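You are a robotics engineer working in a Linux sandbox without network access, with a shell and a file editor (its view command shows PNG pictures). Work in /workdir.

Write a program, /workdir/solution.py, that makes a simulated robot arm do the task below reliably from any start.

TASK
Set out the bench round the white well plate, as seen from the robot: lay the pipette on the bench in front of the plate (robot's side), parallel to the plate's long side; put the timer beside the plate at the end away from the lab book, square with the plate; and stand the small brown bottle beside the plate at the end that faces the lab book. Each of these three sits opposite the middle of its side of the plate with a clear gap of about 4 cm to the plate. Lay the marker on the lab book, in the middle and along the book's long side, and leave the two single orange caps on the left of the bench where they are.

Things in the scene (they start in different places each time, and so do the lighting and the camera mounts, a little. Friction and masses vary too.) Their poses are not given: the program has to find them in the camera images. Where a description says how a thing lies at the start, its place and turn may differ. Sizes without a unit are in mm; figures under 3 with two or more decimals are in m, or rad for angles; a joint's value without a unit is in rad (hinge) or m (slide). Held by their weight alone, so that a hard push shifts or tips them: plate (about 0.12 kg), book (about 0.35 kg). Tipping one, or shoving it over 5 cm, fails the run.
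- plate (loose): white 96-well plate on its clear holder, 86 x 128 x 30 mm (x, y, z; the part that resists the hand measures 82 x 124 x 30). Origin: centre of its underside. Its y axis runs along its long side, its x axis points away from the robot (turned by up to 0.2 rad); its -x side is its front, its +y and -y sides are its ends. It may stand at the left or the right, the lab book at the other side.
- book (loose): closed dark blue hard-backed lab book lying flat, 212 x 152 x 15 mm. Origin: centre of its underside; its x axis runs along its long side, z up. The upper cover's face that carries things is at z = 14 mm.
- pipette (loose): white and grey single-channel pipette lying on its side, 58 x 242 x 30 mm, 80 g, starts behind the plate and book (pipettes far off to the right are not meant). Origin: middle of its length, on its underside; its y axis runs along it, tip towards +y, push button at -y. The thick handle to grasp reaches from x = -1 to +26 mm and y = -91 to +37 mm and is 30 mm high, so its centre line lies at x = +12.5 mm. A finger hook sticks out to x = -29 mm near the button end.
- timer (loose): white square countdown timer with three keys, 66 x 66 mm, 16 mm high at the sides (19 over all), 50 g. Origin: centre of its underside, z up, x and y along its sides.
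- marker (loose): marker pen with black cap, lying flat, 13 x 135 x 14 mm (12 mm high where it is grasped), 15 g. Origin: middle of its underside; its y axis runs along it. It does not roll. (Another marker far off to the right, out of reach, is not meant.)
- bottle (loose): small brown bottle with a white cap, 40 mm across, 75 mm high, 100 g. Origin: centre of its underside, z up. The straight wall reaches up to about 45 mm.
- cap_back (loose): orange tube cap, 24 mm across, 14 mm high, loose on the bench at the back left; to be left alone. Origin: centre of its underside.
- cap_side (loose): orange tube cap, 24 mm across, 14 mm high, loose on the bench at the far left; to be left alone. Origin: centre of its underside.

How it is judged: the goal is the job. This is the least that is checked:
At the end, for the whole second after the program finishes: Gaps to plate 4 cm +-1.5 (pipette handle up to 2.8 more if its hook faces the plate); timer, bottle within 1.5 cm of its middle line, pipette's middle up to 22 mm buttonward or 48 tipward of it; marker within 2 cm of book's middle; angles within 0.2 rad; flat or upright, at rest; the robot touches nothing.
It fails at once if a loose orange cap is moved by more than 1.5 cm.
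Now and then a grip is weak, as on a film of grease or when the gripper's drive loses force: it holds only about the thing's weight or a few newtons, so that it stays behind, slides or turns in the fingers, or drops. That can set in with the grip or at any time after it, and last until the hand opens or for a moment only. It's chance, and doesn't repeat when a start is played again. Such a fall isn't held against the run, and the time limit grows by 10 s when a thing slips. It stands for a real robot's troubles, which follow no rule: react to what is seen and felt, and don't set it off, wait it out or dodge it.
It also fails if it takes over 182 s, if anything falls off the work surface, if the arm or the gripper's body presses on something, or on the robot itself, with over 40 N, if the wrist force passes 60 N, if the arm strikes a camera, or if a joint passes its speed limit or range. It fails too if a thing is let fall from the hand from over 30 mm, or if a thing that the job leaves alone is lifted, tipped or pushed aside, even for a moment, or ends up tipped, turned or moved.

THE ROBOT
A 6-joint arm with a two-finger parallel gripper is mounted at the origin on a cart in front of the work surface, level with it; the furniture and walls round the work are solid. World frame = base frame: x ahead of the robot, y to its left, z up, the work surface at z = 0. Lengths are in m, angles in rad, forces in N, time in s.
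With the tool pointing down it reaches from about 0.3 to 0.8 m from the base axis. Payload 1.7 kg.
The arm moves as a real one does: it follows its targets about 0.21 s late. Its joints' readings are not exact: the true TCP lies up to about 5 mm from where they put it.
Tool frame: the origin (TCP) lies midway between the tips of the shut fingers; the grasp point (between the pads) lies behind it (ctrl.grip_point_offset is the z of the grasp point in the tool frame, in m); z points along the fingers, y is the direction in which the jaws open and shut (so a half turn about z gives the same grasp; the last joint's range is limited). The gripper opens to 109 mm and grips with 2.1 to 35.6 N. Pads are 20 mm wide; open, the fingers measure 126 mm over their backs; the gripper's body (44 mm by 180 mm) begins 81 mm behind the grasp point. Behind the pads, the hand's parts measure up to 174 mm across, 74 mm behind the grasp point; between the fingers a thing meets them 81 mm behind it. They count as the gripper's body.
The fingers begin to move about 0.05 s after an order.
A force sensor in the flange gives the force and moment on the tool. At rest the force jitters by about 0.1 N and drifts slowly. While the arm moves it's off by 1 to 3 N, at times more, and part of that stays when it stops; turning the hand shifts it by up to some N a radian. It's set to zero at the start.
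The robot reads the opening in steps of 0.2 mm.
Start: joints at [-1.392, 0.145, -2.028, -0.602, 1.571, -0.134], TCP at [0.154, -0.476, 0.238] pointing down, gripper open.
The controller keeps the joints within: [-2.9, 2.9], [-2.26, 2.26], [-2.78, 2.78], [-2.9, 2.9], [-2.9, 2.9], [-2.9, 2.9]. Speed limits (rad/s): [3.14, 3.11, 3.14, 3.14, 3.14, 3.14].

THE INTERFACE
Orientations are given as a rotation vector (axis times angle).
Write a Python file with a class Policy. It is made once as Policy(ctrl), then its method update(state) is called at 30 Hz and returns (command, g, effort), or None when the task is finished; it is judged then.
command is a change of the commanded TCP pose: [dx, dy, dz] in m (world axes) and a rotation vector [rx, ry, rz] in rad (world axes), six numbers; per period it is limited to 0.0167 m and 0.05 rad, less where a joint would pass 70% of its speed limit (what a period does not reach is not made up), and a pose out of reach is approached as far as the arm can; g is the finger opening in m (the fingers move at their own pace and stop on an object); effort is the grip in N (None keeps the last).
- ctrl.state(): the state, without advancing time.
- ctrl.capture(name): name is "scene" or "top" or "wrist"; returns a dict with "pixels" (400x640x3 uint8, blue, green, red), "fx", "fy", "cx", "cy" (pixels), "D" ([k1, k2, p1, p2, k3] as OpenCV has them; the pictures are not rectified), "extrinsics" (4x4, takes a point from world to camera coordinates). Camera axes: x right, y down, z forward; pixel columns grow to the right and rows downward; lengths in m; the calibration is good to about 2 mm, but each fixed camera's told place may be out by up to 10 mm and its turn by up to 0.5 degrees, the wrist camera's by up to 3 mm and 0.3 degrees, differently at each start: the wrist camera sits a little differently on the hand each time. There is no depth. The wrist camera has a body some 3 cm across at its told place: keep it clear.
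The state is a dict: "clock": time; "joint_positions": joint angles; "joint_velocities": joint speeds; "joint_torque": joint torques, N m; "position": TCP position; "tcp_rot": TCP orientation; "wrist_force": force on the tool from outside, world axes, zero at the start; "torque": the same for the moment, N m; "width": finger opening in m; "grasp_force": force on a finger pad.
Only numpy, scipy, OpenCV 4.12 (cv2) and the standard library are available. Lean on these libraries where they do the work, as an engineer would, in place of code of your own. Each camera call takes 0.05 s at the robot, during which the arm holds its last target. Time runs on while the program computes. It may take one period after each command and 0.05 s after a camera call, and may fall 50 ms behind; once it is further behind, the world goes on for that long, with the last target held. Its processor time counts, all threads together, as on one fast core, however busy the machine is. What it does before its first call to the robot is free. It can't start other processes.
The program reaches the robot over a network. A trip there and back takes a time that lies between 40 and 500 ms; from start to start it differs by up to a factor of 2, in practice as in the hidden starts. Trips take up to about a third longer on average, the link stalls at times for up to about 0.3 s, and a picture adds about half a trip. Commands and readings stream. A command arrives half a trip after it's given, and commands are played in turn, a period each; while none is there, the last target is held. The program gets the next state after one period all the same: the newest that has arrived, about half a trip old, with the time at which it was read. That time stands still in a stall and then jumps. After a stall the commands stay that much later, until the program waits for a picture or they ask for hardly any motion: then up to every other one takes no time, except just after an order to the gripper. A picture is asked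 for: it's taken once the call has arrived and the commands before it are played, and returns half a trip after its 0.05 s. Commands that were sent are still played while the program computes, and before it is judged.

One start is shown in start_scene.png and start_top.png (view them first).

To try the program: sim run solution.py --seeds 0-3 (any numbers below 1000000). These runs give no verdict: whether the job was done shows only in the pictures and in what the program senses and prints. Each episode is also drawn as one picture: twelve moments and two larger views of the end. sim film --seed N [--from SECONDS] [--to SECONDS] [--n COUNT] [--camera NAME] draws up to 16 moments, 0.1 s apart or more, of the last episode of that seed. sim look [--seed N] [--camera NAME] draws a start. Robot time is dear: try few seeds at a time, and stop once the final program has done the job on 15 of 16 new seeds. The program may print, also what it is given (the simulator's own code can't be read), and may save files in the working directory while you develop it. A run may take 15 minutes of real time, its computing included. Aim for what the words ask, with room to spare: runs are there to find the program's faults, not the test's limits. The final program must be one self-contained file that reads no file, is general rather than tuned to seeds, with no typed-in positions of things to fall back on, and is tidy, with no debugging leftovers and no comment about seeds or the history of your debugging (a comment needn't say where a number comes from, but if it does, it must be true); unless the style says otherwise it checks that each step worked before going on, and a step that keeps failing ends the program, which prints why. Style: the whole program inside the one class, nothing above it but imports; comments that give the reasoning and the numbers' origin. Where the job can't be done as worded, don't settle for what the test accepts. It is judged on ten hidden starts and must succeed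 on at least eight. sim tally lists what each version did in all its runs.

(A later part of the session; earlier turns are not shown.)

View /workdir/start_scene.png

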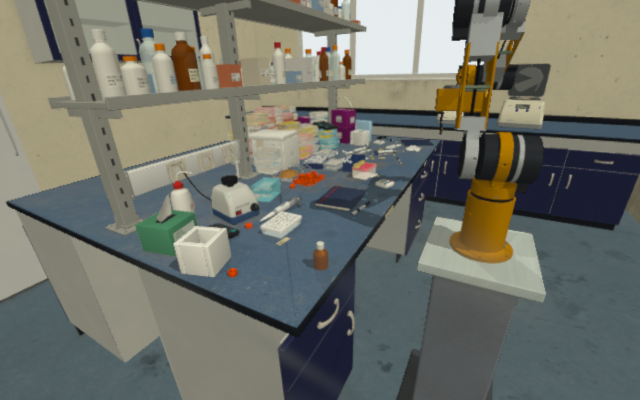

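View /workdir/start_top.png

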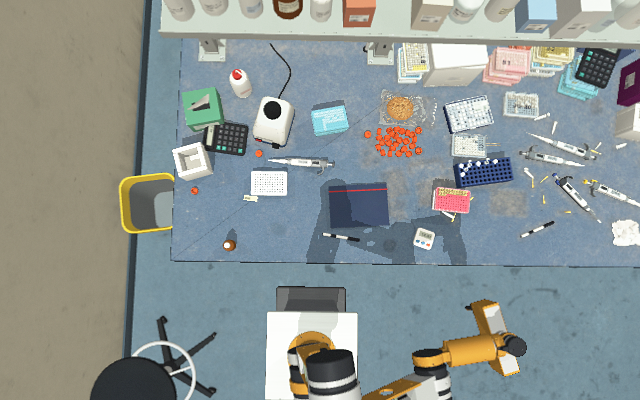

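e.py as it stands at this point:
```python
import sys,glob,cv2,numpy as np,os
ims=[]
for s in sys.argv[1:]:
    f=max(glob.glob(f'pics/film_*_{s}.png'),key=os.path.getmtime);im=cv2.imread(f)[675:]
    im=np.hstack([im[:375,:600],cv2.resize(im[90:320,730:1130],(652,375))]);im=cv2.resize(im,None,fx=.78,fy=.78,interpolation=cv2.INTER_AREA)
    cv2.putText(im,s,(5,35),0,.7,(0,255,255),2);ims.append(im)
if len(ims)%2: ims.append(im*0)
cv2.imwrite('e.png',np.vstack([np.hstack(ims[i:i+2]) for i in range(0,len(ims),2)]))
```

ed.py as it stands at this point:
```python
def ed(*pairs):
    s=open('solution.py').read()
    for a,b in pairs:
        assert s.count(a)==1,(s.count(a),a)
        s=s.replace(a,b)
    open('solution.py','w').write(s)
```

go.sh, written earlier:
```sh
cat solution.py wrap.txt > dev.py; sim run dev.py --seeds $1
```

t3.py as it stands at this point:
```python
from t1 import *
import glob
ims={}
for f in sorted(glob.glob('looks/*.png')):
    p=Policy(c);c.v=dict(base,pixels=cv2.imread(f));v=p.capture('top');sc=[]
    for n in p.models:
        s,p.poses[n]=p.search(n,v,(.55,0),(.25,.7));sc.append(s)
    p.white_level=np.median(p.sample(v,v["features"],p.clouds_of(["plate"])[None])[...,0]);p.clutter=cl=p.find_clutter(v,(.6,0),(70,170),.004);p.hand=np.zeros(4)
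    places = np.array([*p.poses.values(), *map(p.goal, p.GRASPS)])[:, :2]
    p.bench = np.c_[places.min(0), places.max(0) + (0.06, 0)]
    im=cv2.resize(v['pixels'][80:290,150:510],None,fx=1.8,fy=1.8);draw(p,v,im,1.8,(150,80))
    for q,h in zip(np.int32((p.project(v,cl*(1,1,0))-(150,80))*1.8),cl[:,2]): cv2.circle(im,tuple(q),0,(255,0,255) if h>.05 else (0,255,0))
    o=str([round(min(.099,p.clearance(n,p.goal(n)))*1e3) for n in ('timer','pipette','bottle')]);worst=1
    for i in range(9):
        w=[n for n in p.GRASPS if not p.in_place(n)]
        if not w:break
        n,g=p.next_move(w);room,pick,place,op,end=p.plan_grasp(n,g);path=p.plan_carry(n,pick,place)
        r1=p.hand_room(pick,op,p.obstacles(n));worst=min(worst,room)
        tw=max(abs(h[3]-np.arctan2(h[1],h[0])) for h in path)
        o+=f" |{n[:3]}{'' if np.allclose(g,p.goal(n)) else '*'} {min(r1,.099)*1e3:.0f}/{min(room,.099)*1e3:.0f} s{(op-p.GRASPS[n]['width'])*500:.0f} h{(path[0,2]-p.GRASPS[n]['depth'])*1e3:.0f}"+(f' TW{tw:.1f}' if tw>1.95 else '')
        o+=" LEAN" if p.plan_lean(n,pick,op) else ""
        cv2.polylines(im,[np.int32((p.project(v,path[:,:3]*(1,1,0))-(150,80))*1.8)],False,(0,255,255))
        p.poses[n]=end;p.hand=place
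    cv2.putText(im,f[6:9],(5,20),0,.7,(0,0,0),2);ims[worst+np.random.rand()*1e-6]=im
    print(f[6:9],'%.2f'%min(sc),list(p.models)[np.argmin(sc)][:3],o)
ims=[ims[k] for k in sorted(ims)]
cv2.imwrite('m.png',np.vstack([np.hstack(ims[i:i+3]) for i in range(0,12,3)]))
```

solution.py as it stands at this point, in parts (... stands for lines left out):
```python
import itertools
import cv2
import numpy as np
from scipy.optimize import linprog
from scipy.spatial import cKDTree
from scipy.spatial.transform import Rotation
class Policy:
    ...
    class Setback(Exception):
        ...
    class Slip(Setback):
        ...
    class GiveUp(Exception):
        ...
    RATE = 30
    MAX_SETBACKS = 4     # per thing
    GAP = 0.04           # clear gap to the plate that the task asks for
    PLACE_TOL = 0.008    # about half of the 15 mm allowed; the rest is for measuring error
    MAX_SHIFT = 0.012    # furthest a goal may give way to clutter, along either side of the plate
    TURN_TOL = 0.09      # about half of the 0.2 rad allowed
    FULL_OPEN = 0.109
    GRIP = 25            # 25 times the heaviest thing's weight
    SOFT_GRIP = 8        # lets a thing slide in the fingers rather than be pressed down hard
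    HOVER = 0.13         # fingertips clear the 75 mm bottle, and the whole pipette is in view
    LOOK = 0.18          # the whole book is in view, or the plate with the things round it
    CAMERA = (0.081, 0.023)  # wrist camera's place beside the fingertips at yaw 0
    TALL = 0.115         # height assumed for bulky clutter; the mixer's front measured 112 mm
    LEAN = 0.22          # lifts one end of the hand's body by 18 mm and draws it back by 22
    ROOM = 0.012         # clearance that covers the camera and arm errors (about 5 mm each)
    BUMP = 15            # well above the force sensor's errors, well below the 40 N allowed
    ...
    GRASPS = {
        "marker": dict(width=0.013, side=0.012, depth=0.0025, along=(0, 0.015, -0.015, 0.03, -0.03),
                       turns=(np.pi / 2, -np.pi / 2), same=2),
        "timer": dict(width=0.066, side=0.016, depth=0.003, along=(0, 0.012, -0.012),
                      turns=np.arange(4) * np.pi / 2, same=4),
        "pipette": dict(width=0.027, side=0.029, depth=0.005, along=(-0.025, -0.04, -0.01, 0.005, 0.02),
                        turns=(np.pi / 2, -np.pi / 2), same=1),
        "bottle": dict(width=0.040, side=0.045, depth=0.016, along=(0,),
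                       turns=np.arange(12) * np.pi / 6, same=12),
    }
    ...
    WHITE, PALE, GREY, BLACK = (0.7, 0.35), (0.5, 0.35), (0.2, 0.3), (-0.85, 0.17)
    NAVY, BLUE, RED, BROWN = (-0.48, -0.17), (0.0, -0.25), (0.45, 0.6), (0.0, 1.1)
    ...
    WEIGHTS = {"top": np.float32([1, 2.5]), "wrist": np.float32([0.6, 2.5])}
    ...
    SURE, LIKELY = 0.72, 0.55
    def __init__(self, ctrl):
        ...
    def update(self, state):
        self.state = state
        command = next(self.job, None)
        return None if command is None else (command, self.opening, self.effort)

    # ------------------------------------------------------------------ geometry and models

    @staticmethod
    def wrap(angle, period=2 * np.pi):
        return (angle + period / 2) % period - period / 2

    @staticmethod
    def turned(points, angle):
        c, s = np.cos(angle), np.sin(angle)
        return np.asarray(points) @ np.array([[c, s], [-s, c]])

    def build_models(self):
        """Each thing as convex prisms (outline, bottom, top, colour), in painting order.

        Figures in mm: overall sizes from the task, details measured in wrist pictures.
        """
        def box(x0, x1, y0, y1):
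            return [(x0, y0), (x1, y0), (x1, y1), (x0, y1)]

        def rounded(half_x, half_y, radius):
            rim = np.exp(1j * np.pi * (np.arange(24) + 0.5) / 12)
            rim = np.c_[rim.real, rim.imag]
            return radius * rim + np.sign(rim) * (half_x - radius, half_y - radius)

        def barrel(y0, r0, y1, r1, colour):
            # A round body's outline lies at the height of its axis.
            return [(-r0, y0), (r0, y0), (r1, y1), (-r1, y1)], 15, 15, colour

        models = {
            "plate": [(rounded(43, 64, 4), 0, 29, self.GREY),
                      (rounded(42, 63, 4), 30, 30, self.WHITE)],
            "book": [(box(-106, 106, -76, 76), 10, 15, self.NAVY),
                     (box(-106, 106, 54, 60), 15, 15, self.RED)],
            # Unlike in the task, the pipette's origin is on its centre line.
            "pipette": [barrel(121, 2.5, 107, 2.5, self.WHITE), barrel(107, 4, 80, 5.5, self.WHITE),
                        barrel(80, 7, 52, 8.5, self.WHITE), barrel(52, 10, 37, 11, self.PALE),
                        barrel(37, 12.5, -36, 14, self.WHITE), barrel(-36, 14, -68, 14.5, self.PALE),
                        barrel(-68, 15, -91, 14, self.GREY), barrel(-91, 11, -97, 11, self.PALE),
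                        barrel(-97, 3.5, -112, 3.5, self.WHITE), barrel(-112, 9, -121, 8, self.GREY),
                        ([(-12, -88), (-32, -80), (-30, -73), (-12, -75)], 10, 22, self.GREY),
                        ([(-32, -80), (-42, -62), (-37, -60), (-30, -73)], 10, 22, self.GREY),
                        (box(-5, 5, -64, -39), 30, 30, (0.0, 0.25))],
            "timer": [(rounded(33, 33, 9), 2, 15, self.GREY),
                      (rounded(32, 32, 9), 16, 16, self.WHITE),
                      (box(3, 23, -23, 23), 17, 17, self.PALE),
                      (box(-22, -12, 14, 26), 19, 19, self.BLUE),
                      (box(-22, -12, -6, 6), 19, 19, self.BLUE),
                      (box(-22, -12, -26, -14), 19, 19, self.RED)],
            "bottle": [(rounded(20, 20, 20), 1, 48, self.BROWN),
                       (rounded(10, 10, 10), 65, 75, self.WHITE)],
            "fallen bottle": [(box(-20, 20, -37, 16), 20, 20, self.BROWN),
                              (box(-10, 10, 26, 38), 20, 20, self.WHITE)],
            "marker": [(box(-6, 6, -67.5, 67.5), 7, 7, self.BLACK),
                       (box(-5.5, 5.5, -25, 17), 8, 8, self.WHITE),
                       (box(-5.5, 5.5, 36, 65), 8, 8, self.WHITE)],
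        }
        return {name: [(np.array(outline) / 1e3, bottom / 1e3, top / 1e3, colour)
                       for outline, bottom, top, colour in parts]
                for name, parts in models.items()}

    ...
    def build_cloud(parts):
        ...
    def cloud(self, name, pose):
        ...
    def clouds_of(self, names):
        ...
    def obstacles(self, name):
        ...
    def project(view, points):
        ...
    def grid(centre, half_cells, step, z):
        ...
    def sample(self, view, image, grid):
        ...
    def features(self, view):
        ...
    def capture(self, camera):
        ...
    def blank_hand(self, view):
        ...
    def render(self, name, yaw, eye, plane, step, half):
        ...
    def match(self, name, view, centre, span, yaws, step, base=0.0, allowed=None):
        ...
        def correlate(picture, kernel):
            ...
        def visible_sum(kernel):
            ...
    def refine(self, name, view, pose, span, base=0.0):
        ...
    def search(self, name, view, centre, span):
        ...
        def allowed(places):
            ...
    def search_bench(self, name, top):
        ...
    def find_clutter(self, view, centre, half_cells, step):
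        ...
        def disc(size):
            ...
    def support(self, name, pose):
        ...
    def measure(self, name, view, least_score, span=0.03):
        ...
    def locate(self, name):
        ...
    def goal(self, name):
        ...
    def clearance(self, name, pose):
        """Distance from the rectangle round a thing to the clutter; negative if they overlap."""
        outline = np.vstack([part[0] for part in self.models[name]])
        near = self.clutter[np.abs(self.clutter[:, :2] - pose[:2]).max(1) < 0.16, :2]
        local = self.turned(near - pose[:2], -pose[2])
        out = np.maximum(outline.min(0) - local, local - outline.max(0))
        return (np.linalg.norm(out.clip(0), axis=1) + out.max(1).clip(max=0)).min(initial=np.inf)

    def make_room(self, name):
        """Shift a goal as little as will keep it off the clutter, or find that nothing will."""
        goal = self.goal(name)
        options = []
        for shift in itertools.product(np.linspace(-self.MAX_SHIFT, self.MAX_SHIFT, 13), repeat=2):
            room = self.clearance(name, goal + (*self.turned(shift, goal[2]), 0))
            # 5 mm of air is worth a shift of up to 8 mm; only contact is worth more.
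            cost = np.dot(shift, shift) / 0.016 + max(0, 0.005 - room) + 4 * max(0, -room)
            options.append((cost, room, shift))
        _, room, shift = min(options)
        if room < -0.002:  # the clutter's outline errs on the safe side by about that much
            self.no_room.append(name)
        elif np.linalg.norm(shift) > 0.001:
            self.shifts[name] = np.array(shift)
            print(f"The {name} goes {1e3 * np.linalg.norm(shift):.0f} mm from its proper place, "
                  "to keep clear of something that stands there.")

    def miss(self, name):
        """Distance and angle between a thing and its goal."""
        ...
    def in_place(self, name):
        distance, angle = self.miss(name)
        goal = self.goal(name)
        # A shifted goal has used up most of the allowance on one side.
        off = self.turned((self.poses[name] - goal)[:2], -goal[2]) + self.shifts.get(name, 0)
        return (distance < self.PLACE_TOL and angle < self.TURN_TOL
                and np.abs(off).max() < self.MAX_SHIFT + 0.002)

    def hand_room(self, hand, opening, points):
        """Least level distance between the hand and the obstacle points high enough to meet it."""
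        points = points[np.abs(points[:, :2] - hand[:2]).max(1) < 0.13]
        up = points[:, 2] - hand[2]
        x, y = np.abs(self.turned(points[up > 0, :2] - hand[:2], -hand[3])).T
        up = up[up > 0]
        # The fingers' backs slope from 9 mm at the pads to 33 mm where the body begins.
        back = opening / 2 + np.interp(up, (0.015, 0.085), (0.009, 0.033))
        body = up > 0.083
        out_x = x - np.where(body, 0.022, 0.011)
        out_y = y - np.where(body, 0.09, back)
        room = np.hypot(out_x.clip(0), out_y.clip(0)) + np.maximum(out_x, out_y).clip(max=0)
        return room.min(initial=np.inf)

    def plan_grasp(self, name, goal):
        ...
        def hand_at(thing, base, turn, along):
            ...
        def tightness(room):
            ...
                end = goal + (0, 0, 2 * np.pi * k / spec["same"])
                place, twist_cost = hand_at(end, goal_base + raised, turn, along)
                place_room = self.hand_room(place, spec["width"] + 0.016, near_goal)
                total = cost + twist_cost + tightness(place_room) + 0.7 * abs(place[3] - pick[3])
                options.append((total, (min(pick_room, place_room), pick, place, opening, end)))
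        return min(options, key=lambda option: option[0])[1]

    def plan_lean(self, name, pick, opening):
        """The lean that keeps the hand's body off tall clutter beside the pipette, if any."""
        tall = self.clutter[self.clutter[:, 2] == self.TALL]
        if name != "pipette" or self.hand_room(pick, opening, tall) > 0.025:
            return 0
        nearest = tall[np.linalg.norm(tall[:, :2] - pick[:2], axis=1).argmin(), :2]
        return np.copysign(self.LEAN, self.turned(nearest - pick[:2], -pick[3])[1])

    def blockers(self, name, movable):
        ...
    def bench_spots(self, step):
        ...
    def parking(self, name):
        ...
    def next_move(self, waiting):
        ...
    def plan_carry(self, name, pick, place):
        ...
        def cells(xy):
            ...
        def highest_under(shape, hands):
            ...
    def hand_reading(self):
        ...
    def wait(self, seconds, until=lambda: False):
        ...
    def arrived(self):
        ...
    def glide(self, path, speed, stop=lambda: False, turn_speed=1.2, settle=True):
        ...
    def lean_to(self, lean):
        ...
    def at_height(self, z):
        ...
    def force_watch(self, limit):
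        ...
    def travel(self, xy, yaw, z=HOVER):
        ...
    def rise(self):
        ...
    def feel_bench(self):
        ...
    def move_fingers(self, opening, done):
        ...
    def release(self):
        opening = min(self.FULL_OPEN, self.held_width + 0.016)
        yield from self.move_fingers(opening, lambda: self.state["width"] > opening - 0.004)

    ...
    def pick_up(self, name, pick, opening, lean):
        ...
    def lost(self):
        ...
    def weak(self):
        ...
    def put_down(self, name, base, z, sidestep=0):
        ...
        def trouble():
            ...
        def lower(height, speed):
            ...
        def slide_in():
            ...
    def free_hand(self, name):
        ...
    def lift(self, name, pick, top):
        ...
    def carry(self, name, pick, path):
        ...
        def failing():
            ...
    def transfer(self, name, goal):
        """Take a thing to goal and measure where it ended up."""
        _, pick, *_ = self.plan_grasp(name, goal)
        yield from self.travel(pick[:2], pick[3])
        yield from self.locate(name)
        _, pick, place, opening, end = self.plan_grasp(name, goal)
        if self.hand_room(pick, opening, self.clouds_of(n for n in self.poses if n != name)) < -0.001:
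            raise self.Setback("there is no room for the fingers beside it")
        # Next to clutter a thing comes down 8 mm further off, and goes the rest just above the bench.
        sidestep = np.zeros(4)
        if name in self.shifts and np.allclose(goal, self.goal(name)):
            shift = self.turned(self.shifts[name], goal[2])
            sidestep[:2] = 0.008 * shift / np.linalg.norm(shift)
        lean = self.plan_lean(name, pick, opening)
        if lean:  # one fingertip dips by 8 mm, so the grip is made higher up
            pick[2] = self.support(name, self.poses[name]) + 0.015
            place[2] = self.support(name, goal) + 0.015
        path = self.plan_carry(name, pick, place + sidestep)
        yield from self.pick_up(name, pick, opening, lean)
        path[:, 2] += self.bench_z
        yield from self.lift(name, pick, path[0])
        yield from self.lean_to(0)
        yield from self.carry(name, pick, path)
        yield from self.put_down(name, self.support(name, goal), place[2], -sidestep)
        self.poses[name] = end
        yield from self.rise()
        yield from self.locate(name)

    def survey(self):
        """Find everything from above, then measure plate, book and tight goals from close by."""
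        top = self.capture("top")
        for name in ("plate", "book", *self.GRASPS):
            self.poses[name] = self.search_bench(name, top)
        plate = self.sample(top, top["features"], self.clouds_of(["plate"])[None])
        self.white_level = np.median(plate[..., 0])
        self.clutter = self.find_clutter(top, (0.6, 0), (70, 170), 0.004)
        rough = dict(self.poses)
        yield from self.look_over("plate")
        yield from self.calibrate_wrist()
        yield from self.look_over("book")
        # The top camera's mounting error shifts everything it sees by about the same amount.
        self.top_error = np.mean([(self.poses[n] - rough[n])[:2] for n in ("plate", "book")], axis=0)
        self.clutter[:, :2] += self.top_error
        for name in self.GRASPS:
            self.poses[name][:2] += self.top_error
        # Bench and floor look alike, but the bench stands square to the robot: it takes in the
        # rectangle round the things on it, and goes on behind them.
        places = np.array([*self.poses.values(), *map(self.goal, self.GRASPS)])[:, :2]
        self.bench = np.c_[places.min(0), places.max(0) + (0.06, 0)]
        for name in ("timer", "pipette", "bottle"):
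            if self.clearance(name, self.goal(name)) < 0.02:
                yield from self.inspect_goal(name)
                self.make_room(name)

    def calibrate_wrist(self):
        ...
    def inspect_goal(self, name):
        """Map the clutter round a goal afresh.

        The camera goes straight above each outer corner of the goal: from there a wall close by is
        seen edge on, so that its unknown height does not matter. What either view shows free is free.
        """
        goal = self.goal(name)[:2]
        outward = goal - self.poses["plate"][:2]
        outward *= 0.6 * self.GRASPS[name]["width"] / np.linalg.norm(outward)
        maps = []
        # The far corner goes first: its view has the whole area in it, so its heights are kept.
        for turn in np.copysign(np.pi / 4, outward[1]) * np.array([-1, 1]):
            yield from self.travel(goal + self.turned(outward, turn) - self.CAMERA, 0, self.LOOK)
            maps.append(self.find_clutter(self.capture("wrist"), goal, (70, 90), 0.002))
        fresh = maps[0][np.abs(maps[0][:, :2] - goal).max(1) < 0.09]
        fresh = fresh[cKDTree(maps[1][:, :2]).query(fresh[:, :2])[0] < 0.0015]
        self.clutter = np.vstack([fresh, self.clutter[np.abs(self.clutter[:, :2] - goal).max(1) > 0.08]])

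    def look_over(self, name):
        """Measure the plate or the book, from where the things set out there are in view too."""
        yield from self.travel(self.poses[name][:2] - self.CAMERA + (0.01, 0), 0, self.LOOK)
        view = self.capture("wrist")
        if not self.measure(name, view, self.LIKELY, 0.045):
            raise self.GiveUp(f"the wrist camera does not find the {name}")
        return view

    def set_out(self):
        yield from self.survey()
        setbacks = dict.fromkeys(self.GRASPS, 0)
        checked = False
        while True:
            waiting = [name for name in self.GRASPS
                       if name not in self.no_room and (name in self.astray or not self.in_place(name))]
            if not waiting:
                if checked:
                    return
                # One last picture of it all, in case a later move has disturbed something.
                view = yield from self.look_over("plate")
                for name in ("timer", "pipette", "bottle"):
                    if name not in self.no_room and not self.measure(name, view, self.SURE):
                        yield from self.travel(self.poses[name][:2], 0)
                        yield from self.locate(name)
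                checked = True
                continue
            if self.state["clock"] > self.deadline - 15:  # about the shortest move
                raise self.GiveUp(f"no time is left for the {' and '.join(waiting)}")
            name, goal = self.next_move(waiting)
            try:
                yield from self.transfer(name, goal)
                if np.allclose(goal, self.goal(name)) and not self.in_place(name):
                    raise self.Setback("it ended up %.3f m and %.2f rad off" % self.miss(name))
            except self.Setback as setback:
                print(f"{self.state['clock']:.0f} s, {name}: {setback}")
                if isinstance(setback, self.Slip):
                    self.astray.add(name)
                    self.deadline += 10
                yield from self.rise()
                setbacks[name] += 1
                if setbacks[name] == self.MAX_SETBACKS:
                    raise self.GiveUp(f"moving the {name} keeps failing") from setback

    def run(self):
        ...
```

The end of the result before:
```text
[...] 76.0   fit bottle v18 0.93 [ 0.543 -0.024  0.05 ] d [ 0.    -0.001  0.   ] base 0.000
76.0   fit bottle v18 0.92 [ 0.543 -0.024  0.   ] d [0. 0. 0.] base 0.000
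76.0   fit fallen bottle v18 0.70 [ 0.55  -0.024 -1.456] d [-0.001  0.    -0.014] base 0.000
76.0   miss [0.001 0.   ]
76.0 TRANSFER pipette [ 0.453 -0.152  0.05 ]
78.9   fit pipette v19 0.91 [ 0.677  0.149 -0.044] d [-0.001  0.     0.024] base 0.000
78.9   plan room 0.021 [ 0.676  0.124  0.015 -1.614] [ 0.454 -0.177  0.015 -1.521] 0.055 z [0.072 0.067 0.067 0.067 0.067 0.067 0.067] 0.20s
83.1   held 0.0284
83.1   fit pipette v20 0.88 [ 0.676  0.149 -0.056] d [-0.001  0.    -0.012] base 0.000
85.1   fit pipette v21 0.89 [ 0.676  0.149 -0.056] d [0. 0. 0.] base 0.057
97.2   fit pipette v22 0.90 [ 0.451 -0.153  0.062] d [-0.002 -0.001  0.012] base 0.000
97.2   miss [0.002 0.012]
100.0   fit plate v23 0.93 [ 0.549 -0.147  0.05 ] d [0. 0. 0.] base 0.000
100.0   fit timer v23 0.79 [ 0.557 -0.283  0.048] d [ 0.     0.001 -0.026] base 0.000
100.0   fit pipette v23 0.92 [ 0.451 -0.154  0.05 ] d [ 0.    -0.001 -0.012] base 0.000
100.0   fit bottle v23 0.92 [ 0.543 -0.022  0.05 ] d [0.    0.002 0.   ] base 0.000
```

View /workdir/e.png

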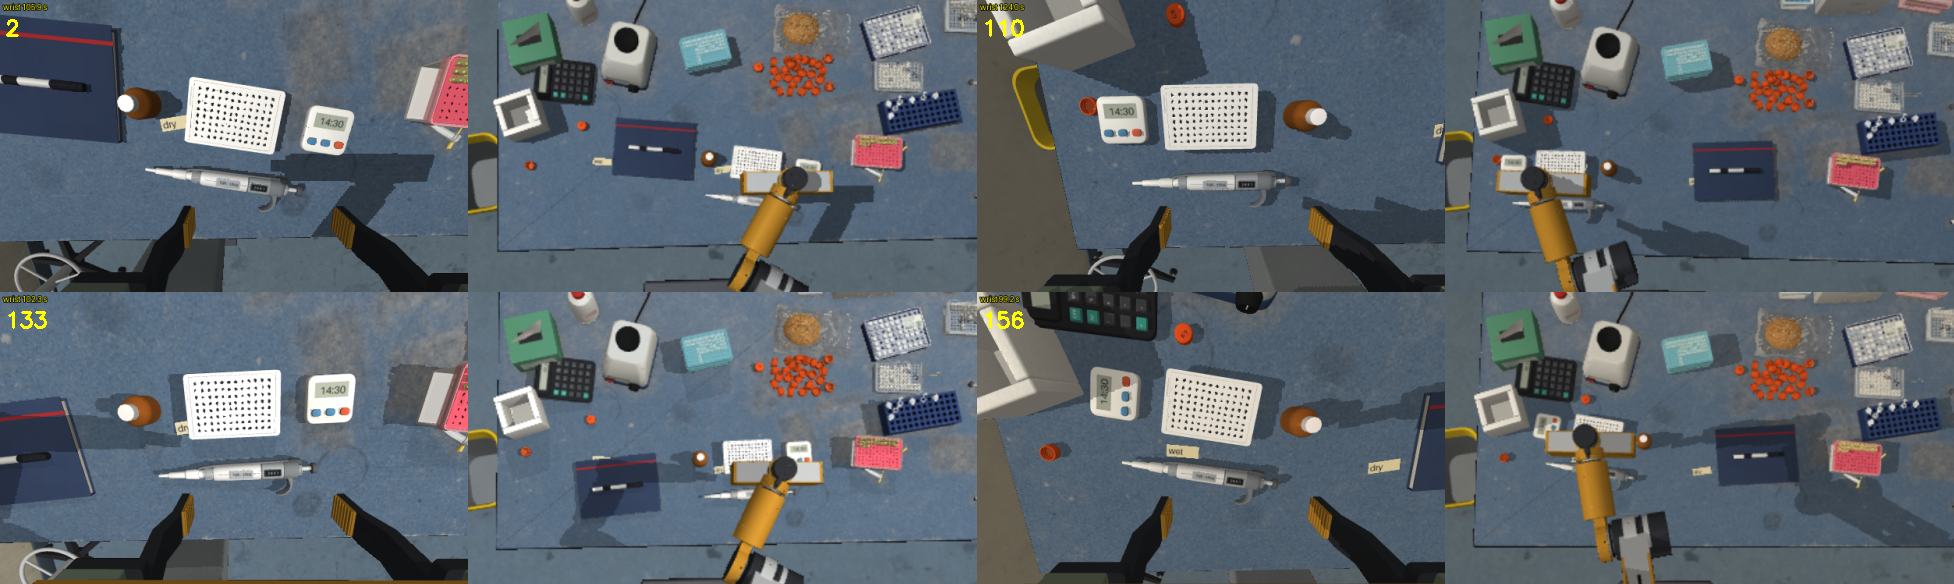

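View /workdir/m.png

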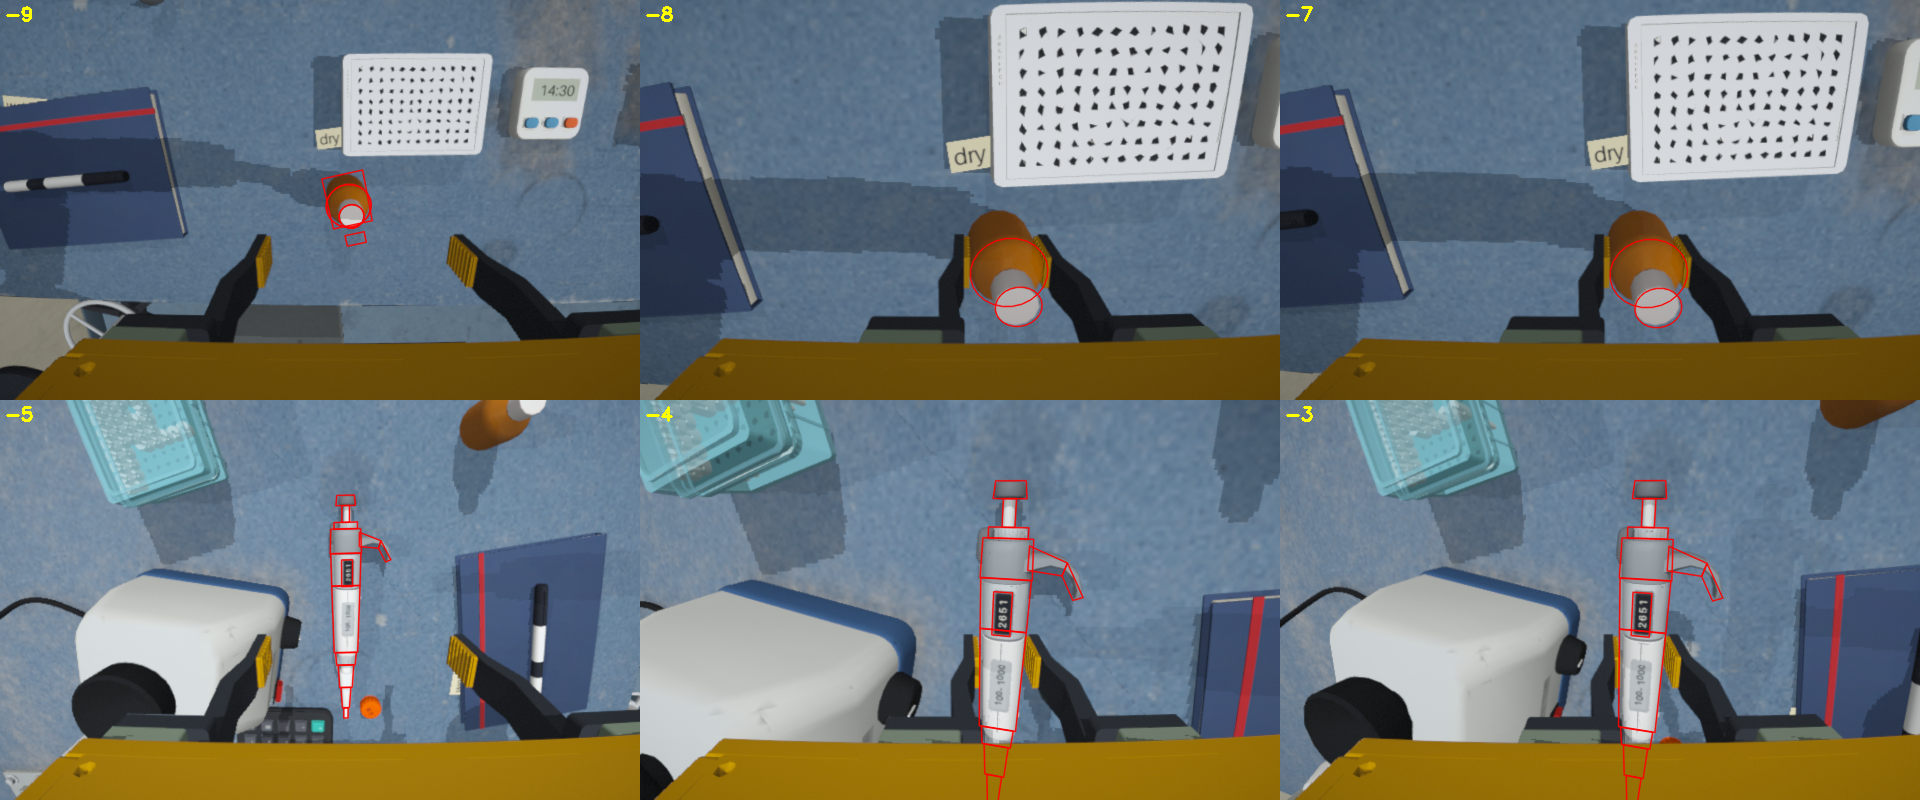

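```bash
cd /workdir; cat >> wrap.txt <<'E'
    def run(s):
        yield from super().run()
        P=s.poses['plate'];o={n:s.turned((s.poses[n]-P)[:2],-P[2])*1e3 for n in s.GRASPS}
        print('gap/side timer %.0f/%.0f bottle %.0f/%.0f pipette %.0f/%.0f'%(abs(o['timer'][1])-97,o['timer'][0],abs(o['bottle'][1])-84,o['bottle'][0],-o['pipette'][0]-56.5,o['pipette'][1]),end=' ')
        def caps(v):
            im=s.sample(v,v['pixels'],s.grid((.62,.34),(130,150),.001,.01)).astype(int)
            n,_,st,c=cv2.connectedComponentsWithStats(np.uint8((im[...,2]>1.75*im[...,1])&(im[...,2]>170)&(im[...,1]>im[...,0]+15)))
            return c[1:][(st[1:,4]>250)&(st[1:,4]<700)]
        a,b=caps(s.views[0]),caps(s.ctrl.capture('top'))
        print('caps moved',[round(float(np.linalg.norm(b-x,axis=1).min(initial=999)),1) for x in a])
E
sh go.sh 134,137,149; python3 e.py 134 137 149
```

View /workdir/e.png

```text
seed 134: ran (92.97 s, 5.22 s of it while the program computed)
  peaks (forces smoothed over 0.04 s; joint_speed as a share of its limit): {'wrist_N': 11.65, 'joint_speed': 0.45}
  printed:
    log 7226
    wrist [2. 2.]
    bench 0.6
    lean -0.22 51.4
    Done; off by marker 1 mm 0.00 rad, timer 4 mm 0.01 rad, pipette 0 mm 0.00 rad, bottle 1 mm 0.00 rad
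    gap/side timer 38/-3 bottle 40/1 pipette 40/-0 caps moved [0.0, 0.0]
seed 137: stopped at 93.30 s: the force at the wrist passed 60 N (93.3 s, 4.05 s of it while the program computed)
  peaks (forces smoothed over 0.04 s; joint_speed as a share of its limit): {'wrist_N': 61.68, 'joint_speed': 0.41}
  printed:
    log 3232
    wrist [ 3. -0.]
    The timer goes 8 mm from its proper place, to keep clear of something that stands there.
    timer clearance -6.2 -> 1.8 {'timer': array([0.008, 0.   ])}
    pipette clearance -27.2 -> -27.2 {'timer': array([0.008, 0.   ])}
    bottle clearance 97.2 -> 97.2 {'timer': array([0.008, 0.   ])}
    bench 0.2
seed 149: ran (109.32 s, 5.38 s of it while the program computed)
  peaks (forces smoothed over 0.04 s; joint_speed as a share of its limit): {'wrist_N': 12.53, 'joint_speed': 0.57}
  printed:
    log 4081
    wrist [-1.  2.]
    timer clearance -20.1 -> -20.1 {}
    bench 0.3
    52 s, pipette: the grip did not hold in the lift
    Stopped: something stands where the timer should go; the rest is set out
    gap/side timer 114/-55 bottle 41/-1 pipette 41/-1 caps moved [0.0, 0.1]
seed 134 drawn, picture: /workdir/pics/film_24_134.png
seed 137 drawn, picture: /workdir/pics/film_24_137.png
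seed 149 drawn, picture: /workdir/pics/film_24_149.png
3 run
```

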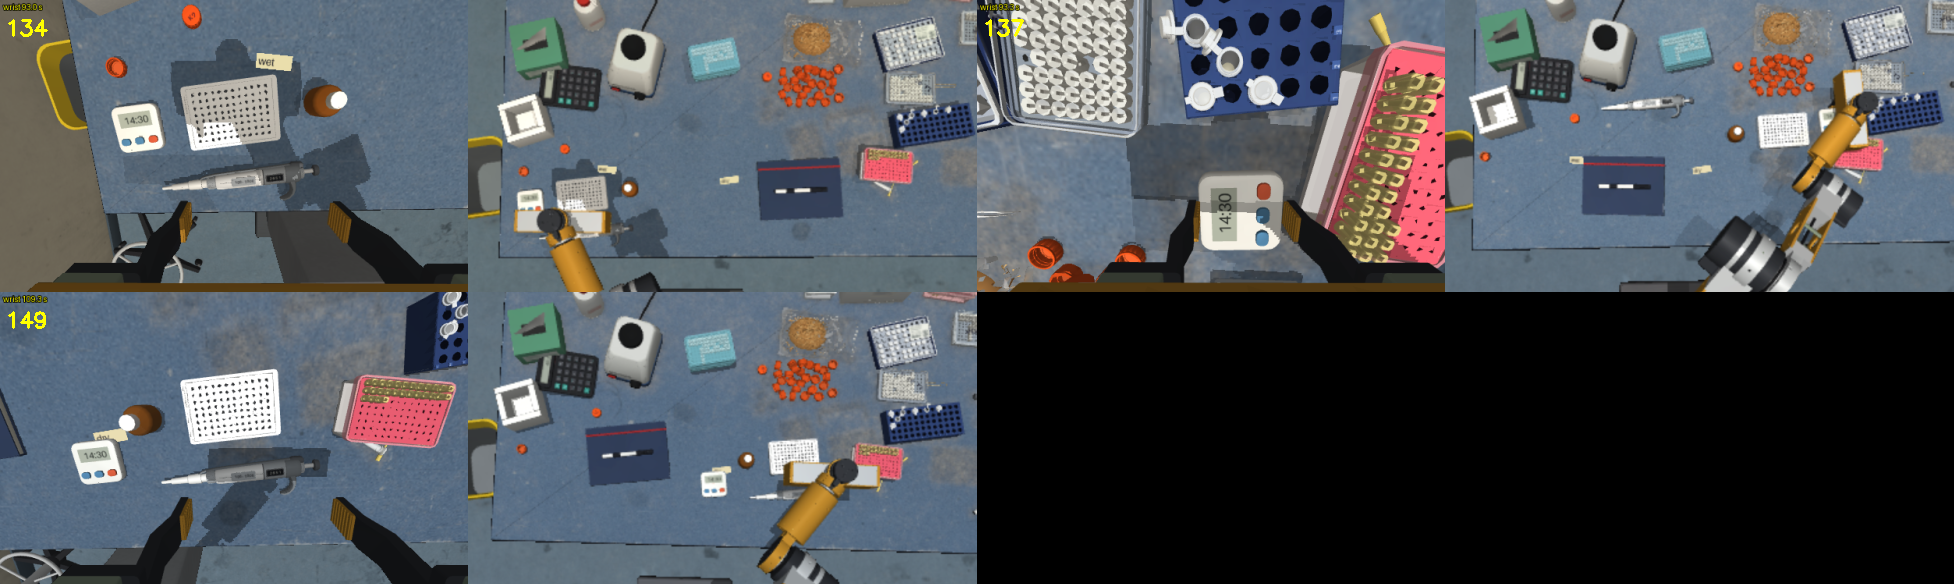

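```bash
cd /workdir; python3 - <<'E'
from ed import ed
s=open('solution.py').read()
def between(a,b): return s[s.index(a):s.index(b)]
ed(
(between("    def hand_room","    def plan_lean"),'''    def finger_room(self, hand, opening, points):
        """Least level distance between the fingers and the obstacle points that reach up to them."""
        points = points[points[:, 2] > hand[2]]
        # The fingers' backs slope from 9 mm at the pads to 33 mm where the body begins.
        back = opening / 2 + np.interp(points[:, 2] - hand[2], (0.015, 0.085), (0.009, 0.033))
        x, y = np.abs(self.turned(points[:, :2] - hand[:2], -hand[3])).T
        return self.least_distance(np.c_[x - 0.011, y - back])

    def body_room(self, hand, points):
        """The same for the hand's body, 44 x 180 mm, which begins 85 mm above the fingertips."""
        local = self.turned(points[points[:, 2] > hand[2] + 0.083, :2] - hand[:2], -hand[3])
        return self.least_distance(np.abs(local) - (0.022, 0.09))

    def plan_grasp(self, name, goal):
        """Choose among all ways to take a thing to goal: (room, pick, place, opening, end pose)."""
        spec, pose, points = self.GRASPS[name], self.poses[name], self.obstacles(name)

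        def hand_at(thing, base, turn, along):
            offset = (0, along) if name == "pipette" else self.turned((along, 0), turn)
            xy = thing[:2] + self.turned(offset, thing[2])
            bearing = np.arctan2(xy[1], xy[0])
            return np.r_[xy, base + spec["depth"], bearing + self.wrap(thing[2] + turn - bearing)]

        def risk(hand, room, near):
            # Beyond 1.9 rad the wrist camera nears the forearm, and then the last joint its stop.
            twist = abs(hand[3] - np.arctan2(hand[1], hand[0]))
            cost = 20 * max(0, twist - 1.9) + (1e3 if twist > 2.5 else 0)
            cost += 60 * max(0, 0.03 - room) + 1500 * max(0, 0.006 - room)
            # The body counts for less, as most clutter is lower than assumed, and not at all with
            # the pipette, where it can lean away.
            return cost + (name != "pipette") * 150 * max(0, 0.02 - self.body_room(hand, near))

        near_pose, near_goal = (points[np.linalg.norm(points[:, :2] - p[:2], axis=1) < 0.14]
                                for p in (pose, goal))
        pose_base, goal_base = self.support(name, pose), self.support(name, goal)
        options = []
        # The tall things can also be gripped higher up, which takes the fingers over the book.
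        raises = (0, 0.013) if spec["side"] > 0.025 else (0,)
        for turn, along, raised in itertools.product(spec["turns"], spec["along"], raises):
            pick = hand_at(pose, pose_base + raised, turn, along)
            # Open 14 mm either side of the thing, or down to 5 mm where neighbours are close.
            for slack in (0.014, 0.01, 0.007, 0.005):
                opening = spec["width"] + 2 * slack
                pick_room = self.finger_room(pick, opening, near_pose)
                if pick_room > slack:
                    break
            cost = risk(pick, pick_room + (slack - 0.014) / 2, near_pose)
            cost += 0.5 * abs(pick[3] - self.hand[3]) + 70 * abs(along - spec["along"][0]) + 200 * raised
            for k in range(spec["same"]):
                end = goal + (0, 0, 2 * np.pi * k / spec["same"])
                place = hand_at(end, goal_base + raised, turn, along)
                place_room = self.finger_room(place, spec["width"] + self.LET_GO, near_goal)
                total = cost + risk(place, place_room, near_goal) + 0.7 * abs(place[3] - pick[3])
                options.append((total, (min(pick_room, place_room), pick, place, opening, end)))
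        return min(options, key=lambda option: option[0])[1]

'''),
('def plan_lean(self, name, pick, opening):','def plan_lean(self, name, pick):'),
('self.hand_room(pick, opening, tall)','self.body_room(pick, tall)'),
('self.plan_lean(name, pick, opening)','self.plan_lean(name, pick)'),
('self.held_width + 0.016)','self.held_width + self.LET_GO)'),
('    GRIP = 25 ','    LET_GO = 0.016       # how much the fingers open to let go\n    GRIP = 25 '),
('''        out = np.maximum(outline.min(0) - local, local - outline.max(0))
        return (np.linalg.norm(out.clip(0), axis=1) + out.max(1).clip(max=0)).min(initial=np.inf)
''','''        return self.least_distance(np.maximum(outline.min(0) - local, local - outline.max(0)))
'''),
('''    def build_models''','''    @staticmethod
    def least_distance(beyond):
        """Least signed distance of points from a rectangle, given how far they lie beyond its sides."""
        return (np.linalg.norm(beyond.clip(0), axis=1) + beyond.max(1).clip(max=0)).min(initial=np.inf)

    def build_models'''),
(between("        if self.hand_room(pick, opening, self.clouds_of","        # Next to clutter a thing"),'''        if self.finger_room(pick, opening, self.clouds_of(n for n in self.poses if n != name)) < 0:
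            raise self.Setback("there is no room for the fingers beside it")
        # Refuse a place only if the fingers would not fit even beside clutter as low as the plate.
        if self.finger_room(place, self.GRASPS[name]["width"], self.clutter.clip(max=(9, 9, 0.03))) < 0:
            raise self.Setback("there is no room for the fingers where it should go")
'''.replace("self.clutter.clip(max=(9, 9, 0.03))","low").replace("        if self.finger_room(place","        low = np.c_[self.clutter[:, :2], self.clutter[:, 2].clip(max=0.03)]\n        if self.finger_room(place")),
(between("        goal = self.goal(name)[:2]\n        outward","    def look_over"),'''        goal = self.goal(name)
        centre = goal[:2]
        nearest = self.clutter[np.linalg.norm(self.clutter[:, :2] - centre, axis=1).argmin()]
        side = np.copysign(1, nearest[1] - centre[1])
        if name == "pipette":  # too long for one map: take the end by the clutter
            centre = centre + self.turned((0, 0.09 * side), goal[2])
        maps = []
        # The far corner goes first: its view has the whole area in it, so its heights are kept.
        for corner in 0.028 * np.array([(1, side), (-1, side)]):
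            yield from self.travel(centre + corner - self.CAMERA, 0, self.LOOK)
            maps.append(self.find_clutter(self.capture("wrist"), centre, (70, 90), 0.002))
        fresh = maps[0][np.abs(maps[0][:, :2] - centre).max(1) < 0.09]
        fresh = fresh[cKDTree(maps[1][:, :2]).query(fresh[:, :2])[0] < 0.0015]
        elsewhere = self.clutter[np.abs(self.clutter[:, :2] - centre).max(1) > 0.08]
        self.clutter = np.vstack([fresh, elsewhere])

'''),
('''        for name in ("timer", "pipette", "bottle"):
            if self.clearance''','''        for name in ("pipette", "bottle", "timer"):
            if self.clearance'''),
)
E
sed -i 's/p.hand_room(/p.finger_room(/; s/plan_lean(n,pick,op)/plan_lean(n,pick)/; s/for n in p.models:/for n in ("plate","book",*p.GRASPS):/' t3.py
python3 t3.py > t3.out & sh go.sh 137,140; wait; cut -c1-150 t3.out; python3 e.py 137 140
```

View /workdir/e.png

```text
seed 137: ran (96.15 s, 5.22 s of it while the program computed)
  peaks (forces smoothed over 0.04 s; joint_speed as a share of its limit): {'wrist_N': 13.11, 'joint_speed': 0.4}
  printed:
    log 3232
    wrist [ 3. -0.]
    The pipette goes 8 mm from its proper place, to keep clear of something that stands there.
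    pipette clearance -5.5 -> 2.5 {'pipette': array([0.   , 0.008])}
    The timer goes 8 mm from its proper place, to keep clear of something that stands there.
    timer clearance -6.2 -> 1.8 {'pipette': array([0.   , 0.008]), 'timer': array([0.008, 0.   ])}
    bench 0.2
    89 s, timer: there is no room for the fingers where it should go
    91 s, timer: there is no room for the fingers where it should go
    92 s, timer: there is no room for the fingers where it should go
    93 s, timer: there is no room for the fingers where it should go
    Stopped: moving the timer keeps failing
    gap/side timer 140/-181 bottle 39/-1 pipette 41/9 caps moved [0.1, 0.1]
seed 140: ran (81.45 s, 4.84 s of it while the program computed)
  peaks (forces smoothed over 0.04 s; joint_speed as a share of its limit): {'wrist_N': 12.27, 'joint_speed': 0.44}
  printed:
    log 6991
    wrist [1. 2.]
    pipette clearance 18.8 -> 18.8 {}
    timer clearance -18.8 -> -18.8 {}
    bench 0.3
    lean 0.22 43.5583
    Stopped: something stands where the timer should go; the rest is set out
    gap/side timer 521/-215 bottle 41/-2 pipette 42/-3 caps moved [0.1, 1.1]
seed 137 drawn, picture: /workdir/pics/film_26_137.png
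seed 140 drawn, picture: /workdir/pics/film_26_140.png
2 run
100 0.79 bot [99, 99, 99] |mar 69/69 s14 h22 |tim 34/34 s14 h22 |bot 43/19 s14 h14 |pip 9/9 s7 h52
101 0.85 bot [36, 99, 99] |mar 79/79 s14 h37 |tim 41/13 s14 h22 |pip 38/21 s14 h40 |bot 32/32 s14 h14
102 0.80 bot [10, 99, 99] |mar 15/15 s10 h37 |tim 53/20 s14 h39 |bot 23/23 s14 h14 |pip 71/21 s14 h22
103 0.85 boo [63, 99, 99] |mar 75/75 s14 h22 |tim 64/20 s14 h22 |pip 99/21 s14 h37 |bot 36/36 s14 h33
104 0.88 bot [-32, 55, 99] |mar 24/24 s14 h37 |pip 53/21 s14 h37 LEAN |bot 39/39 s14 h49 |tim 21/-9 s14 h22
105 0.86 bot [99, 99, 99] |mar 47/47 s14 h46 TW2.0 |tim 63/20 s14 h22 |bot 52/24 s14 h14 |pip 71/21 s14 h22
106 0.80 boo [36, 99, 99] |mar 36/36 s14 h37 |tim 53/17 s14 h22 |pip 56/21 s14 h22 |bot 99/33 s14 h29
107 0.87 bot [-31, 64, 99] |mar 99/86 s14 h22 |pip 74/21 s14 h52 |bot 34/33 s14 h29 |tim 17/-10 s14 h137
108 0.87 bot [-12, 99, 99] |mar 17/17 s14 h37 |tim 64/17 s14 h22 |pip 58/21 s14 h52 |bot 70/33 s14 h14
109 0.84 bot [73, 99, 99] |mar 72/72 s14 h22 TW2.0 |tim 32/20 s14 h37 |bot 45/24 s14 h14 |pip 46/21 s14 h62 LEAN
110 0.82 boo [-15, 98, 99] |mar 84/84 s14 h22 |tim 66/9 s14 h22 |pip 78/21 s14 h22 |bot 47/33 s14 h14
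111 0.86 bot [40, 99, 99] |mar 40/40 s14 h22 |tim 25/25 s14 h24 |pip 63/21 s14 h22 |bot 31/31 s14 h49
112 0.86 bot [99, 99, 99] |mar 41/41 s14 h37 |tim 99/63 s14 h22 |pip 38/21 s14 h52 |bot 80/50 s14 h29
113 0.81 fal [6, 99, 99] |mar 62/62 s14 h37 |tim 58/28 s14 h22 |pip 85/21 s14 h52 |bot 51/33 s14 h14
114 0.85 boo [99, 99, 99] |mar 11/11 s7 h37 |tim 27/20 s14 h22 |pip 30/21 s14 h52 |bot 58/33 s14 h14
115 0.85 bot [99, 99, 99] |mar 10/10 s7 h37 |tim 41/41 s14 h22 |bot 40/40 s14 h14 |pip 39/21 s14 h29 TW2.2
116 0.81 pla [-1, 24, 99] |mar 48/48 s14 h57 TW2.0 |tim 53/19 s14 h22 |pip 85/21 s14 h37 |bot 15/15 s10 h14
117 0.86 bot [9, 99, 99] |mar 15/15 s10 h37 |tim 34/31 s14 h22 |pip 80/21 s14 h37 |bot 99/33 s14 h14
118 0.85 bot [17, 99, 99] |mar 30/30 s14 h46 |tim 40/20 s14 h22 |pip 57/21 s14 h22 |bot 53/50 s14 h14
119 0.84 pip [-11, 99, 99] |mar 42/42 s14 h22 |tim 37/23 s14 h37 TW2.0 |pip 92/21 s14 h35 |bot 30/30 s14 h14
120 0.81 pla [-32, 16, 99] |mar 53/53 s14 h22 |bot 99/33 s14 h14 |tim 62/-11 s14 h22 |pip 59/21 s14 h22
121 0.79 fal [5, 99, 99] |mar 33/33 s14 h37 |tim 52/30 s14 h22 |pip 51/21 s14 h22 |bot 33/33 s14 h44
122 0.80 fal [-10, 99, 99] |mar 25/25 s14 h37 |tim 30/24 s14 h22 |pip 99/21 s14 h23 |bot 58/33 s14 h14
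123 0.82 boo [57, 99, 99] |mar 39/39 s14 h37 |tim 99/20 s14 h22 |pip 68/21 s14 h31 |bot 49/49 s14 h14
124 0.85 bot [53, 99, 99] |mar 99/99 s14 h22 |tim 21/21 s14 h22 TW2.0 |pip 35/21 s14 h57 LEAN |bot 78/50 s14 h14
125 0.76 fal [84, 99, 99] |mar 18/18 s14 h37 |tim 23/23 s14 h22 |pip 21/21 s14 h52 |bot 35/33 s14 h44
126 0.86 bot [98, 99, 99] |mar 37/37 s14 h37 |tim 73/20 s14 h22 |pip 34/21 s14 h57 LEAN |bot 59/33 s14 h14
127 0.87 bot [12, 99, 99] |mar 41/41 s14 h22 |tim 70/32 s14 h22 TW2.0 |pip 19/19 s14 h22 |bot 99/50 s14 h14
128 0.85 boo [61, 99, 99] |mar 89/89 s14 h22 |tim 37/37 s14 h22 |pip 25/21 s14 h57 LEAN |bot 49/24 s14 h14
129 0.86 boo [10, 99, 99] |mar 38/38 s14 h57 |tim 75/20 s14 h22 |bot 46/24 s14 h14 |pip 19/19 s14 h97
130 0.82 pip [7, 99, 99] |mar 96/92 s14 h37 |tim 99/11 s14 h22 |pip 19/19 s14 h37 |bot 87/33 s14 h14
131 0.86 bot [82, 99, 99] |mar 15/15 s10 h37 |tim 80/63 s14 h22 |bot 52/50 s14 h14 |pip 51/21 s14 h22
132 0.83 boo [51, 99, 99] |mar 99/99 s14 h22 |tim 25/20 s14 h22 |pip 21/21 s14 h62 LEAN |bot 65/33 s14 h14
133 0.84 bot [66, 99, 99] |mar 78/78 s14 h37 |tim 62/37 s14 h46 |bot 45/45 s14 h14 |pip 17/17 s10 h62 LEAN
134 0.83 bot [37, 99, 99] |mar 35/35 s14 h57 |tim 85/20 s14 h22 |bot 34/24 s14 h14 |pip 52/21 s14 h137 LEAN
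135 0.80 pla [-7, 52, 99] |mar 15/15 s10 h22 |tim 66/21 s14 h22 |pip 53/21 s14 h52 |bot 99/50 s14 h29
136 0.82 bot [28, 99, 99] |mar 39/39 s14 h37 |tim 29/29 s14 h22 |pip 41/21 s14 h22 LEAN |bot 38/33 s14 h24
137 0.85 pla [-10, -25, 96] |mar 54/54 s14 h57 |pip 70/21 s14 h22 |bot 82/33 s14 h14 |tim 65/-11 s14 h22
138 0.74 fal [42, 99, 99] |mar 99/77 s14 h22 |tim 52/52 s14 h22 |pip 20/20 s14 h137 LEAN |bot 56/33 s14 h14
139 0.84 bot [35, 99, 99] |mar 11/11 s10 h22 |tim 27/20 s14 h22 |pip 69/21 s14 h52 |bot 49/49 s14 h25
140 0.74 pip [-16, -1, 81] |mar 74/74 s14 h37 |pip 32/21 s14 h57 LEAN |bot 58/33 s14 h14 |tim 39/-10 s14 h22
141 0.80 tim [24, 99, 99] |mar 79/79 s14 h22 |tim 64/20 s14 h22 |pip 60/21 s14 h52 |bot 33/24 s14 h14
142 0.82 bot [40, 99, 99] |mar 99/99 s14 h22 |tim 57/28 s14 h22 |pip 86/21 s14 h25 |bot 34/24 s14 h14
143 0.82 boo [81, 99, 99] |mar 60/60 s14 h22 |tim 94/63 s14 h22 |bot 38/38 s14 h29 |pip 15/15 s14 h37
144 0.80 fal [48, 99, 99] |mar 82/82 s14 h22 |tim 39/20 s14 h22 |pip 25/21 s14 h37 |bot 27/27 s14 h44
145 0.86 pla [-32, 44, 99] |mar 28/28 s14 h22 |pip 94/21 s14 h37 |bot 99/50 s14 h14 |tim 15/-11 s14 h37
146 0.82 bot [-8, 99, 99] |mar 95/69 s14 h22 |tim 70/23 s14 h22 |pip 99/21 s14 h22 |bot 57/33 s14 h29
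147 0.87 fal [98, 99, 99] |mar 13/13 s10 h37 |tim 37/20 s14 h22 |pip 68/21 s14 h22 |bot 64/50 s14 h14
148 0.81 bot [55, 99, 99] |mar 86/86 s14 h22 |tim 99/49 s14 h22 TW2.0 |pip 89/21 s14 h52 |bot 48/48 s14 h14
149 0.85 bot [-31, 22, 99] |mar 99/98 s14 h22 |pip 75/17 s14 h37 |tim 12/-11 s10 h52 |bot 13/13 s10 h44
150 0.86 bot [-2, 99, 99] |mar 61/61 s14 h37 |tim 37/32 s14 h23 |pip 99/21 s14 h22 |bot 30/30 s14 h33
151 0.76 boo [34, 99, 99] |mar 99/99 s14 h22 |tim 28/20 s14 h22 |pip 98/21 s14 h52 |bot 89/33 s14 h14
152 0.87 boo [87, 99, 99] |mar 57/57 s14 h22 |tim 15/15 s14 h37 |bot 34/33 s14 h14 |pip 88/21 s14 h22
153 0.83 fal [19, 99, 99] |mar 52/52 s14 h37 |tim 79/31 s14 h32 |bot 56/17 s14 h14 |pip 45/21 s14 h52
154 0.80 bot [75, 99, 99] |mar 15/15 s14 h37 |tim 54/20 s14 h37 |bot 49/24 s14 h14 |pip 71/21 s14 h22
155 0.87 bot [99, 99, 99] |mar 52/52 s14 h57 |tim 40/20 s14 h22 |pip 88/21 s14 h44 |bot 41/33 s14 h29
156 0.85 boo [5, 87, 99] |mar 83/83 s14 h22 |bot 99/50 s14 h14 |tim 53/-11 s14 h22 |pip 52/21 s14 h37 LEAN
157 0.84 boo [78, 99, 99] |mar 23/23 s14 h37 |tim 99/63 s14 h22 |pip 31/21 s14 h37 |bot 75/33 s14 h14
158 0.79 fal [72, 99, 99] |mar 12/12 s10 h52 |tim 11/11 s10 h37 |pip 51/21 s14 h22 LEAN |bot 49/49 s14 h41
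159 0.84 bot [20, 99, 99] |mar 99/92 s14 h22 |tim 99/20 s14 h22 |pip 70/21 s14 h22 |bot 99/50 s14 h14
```

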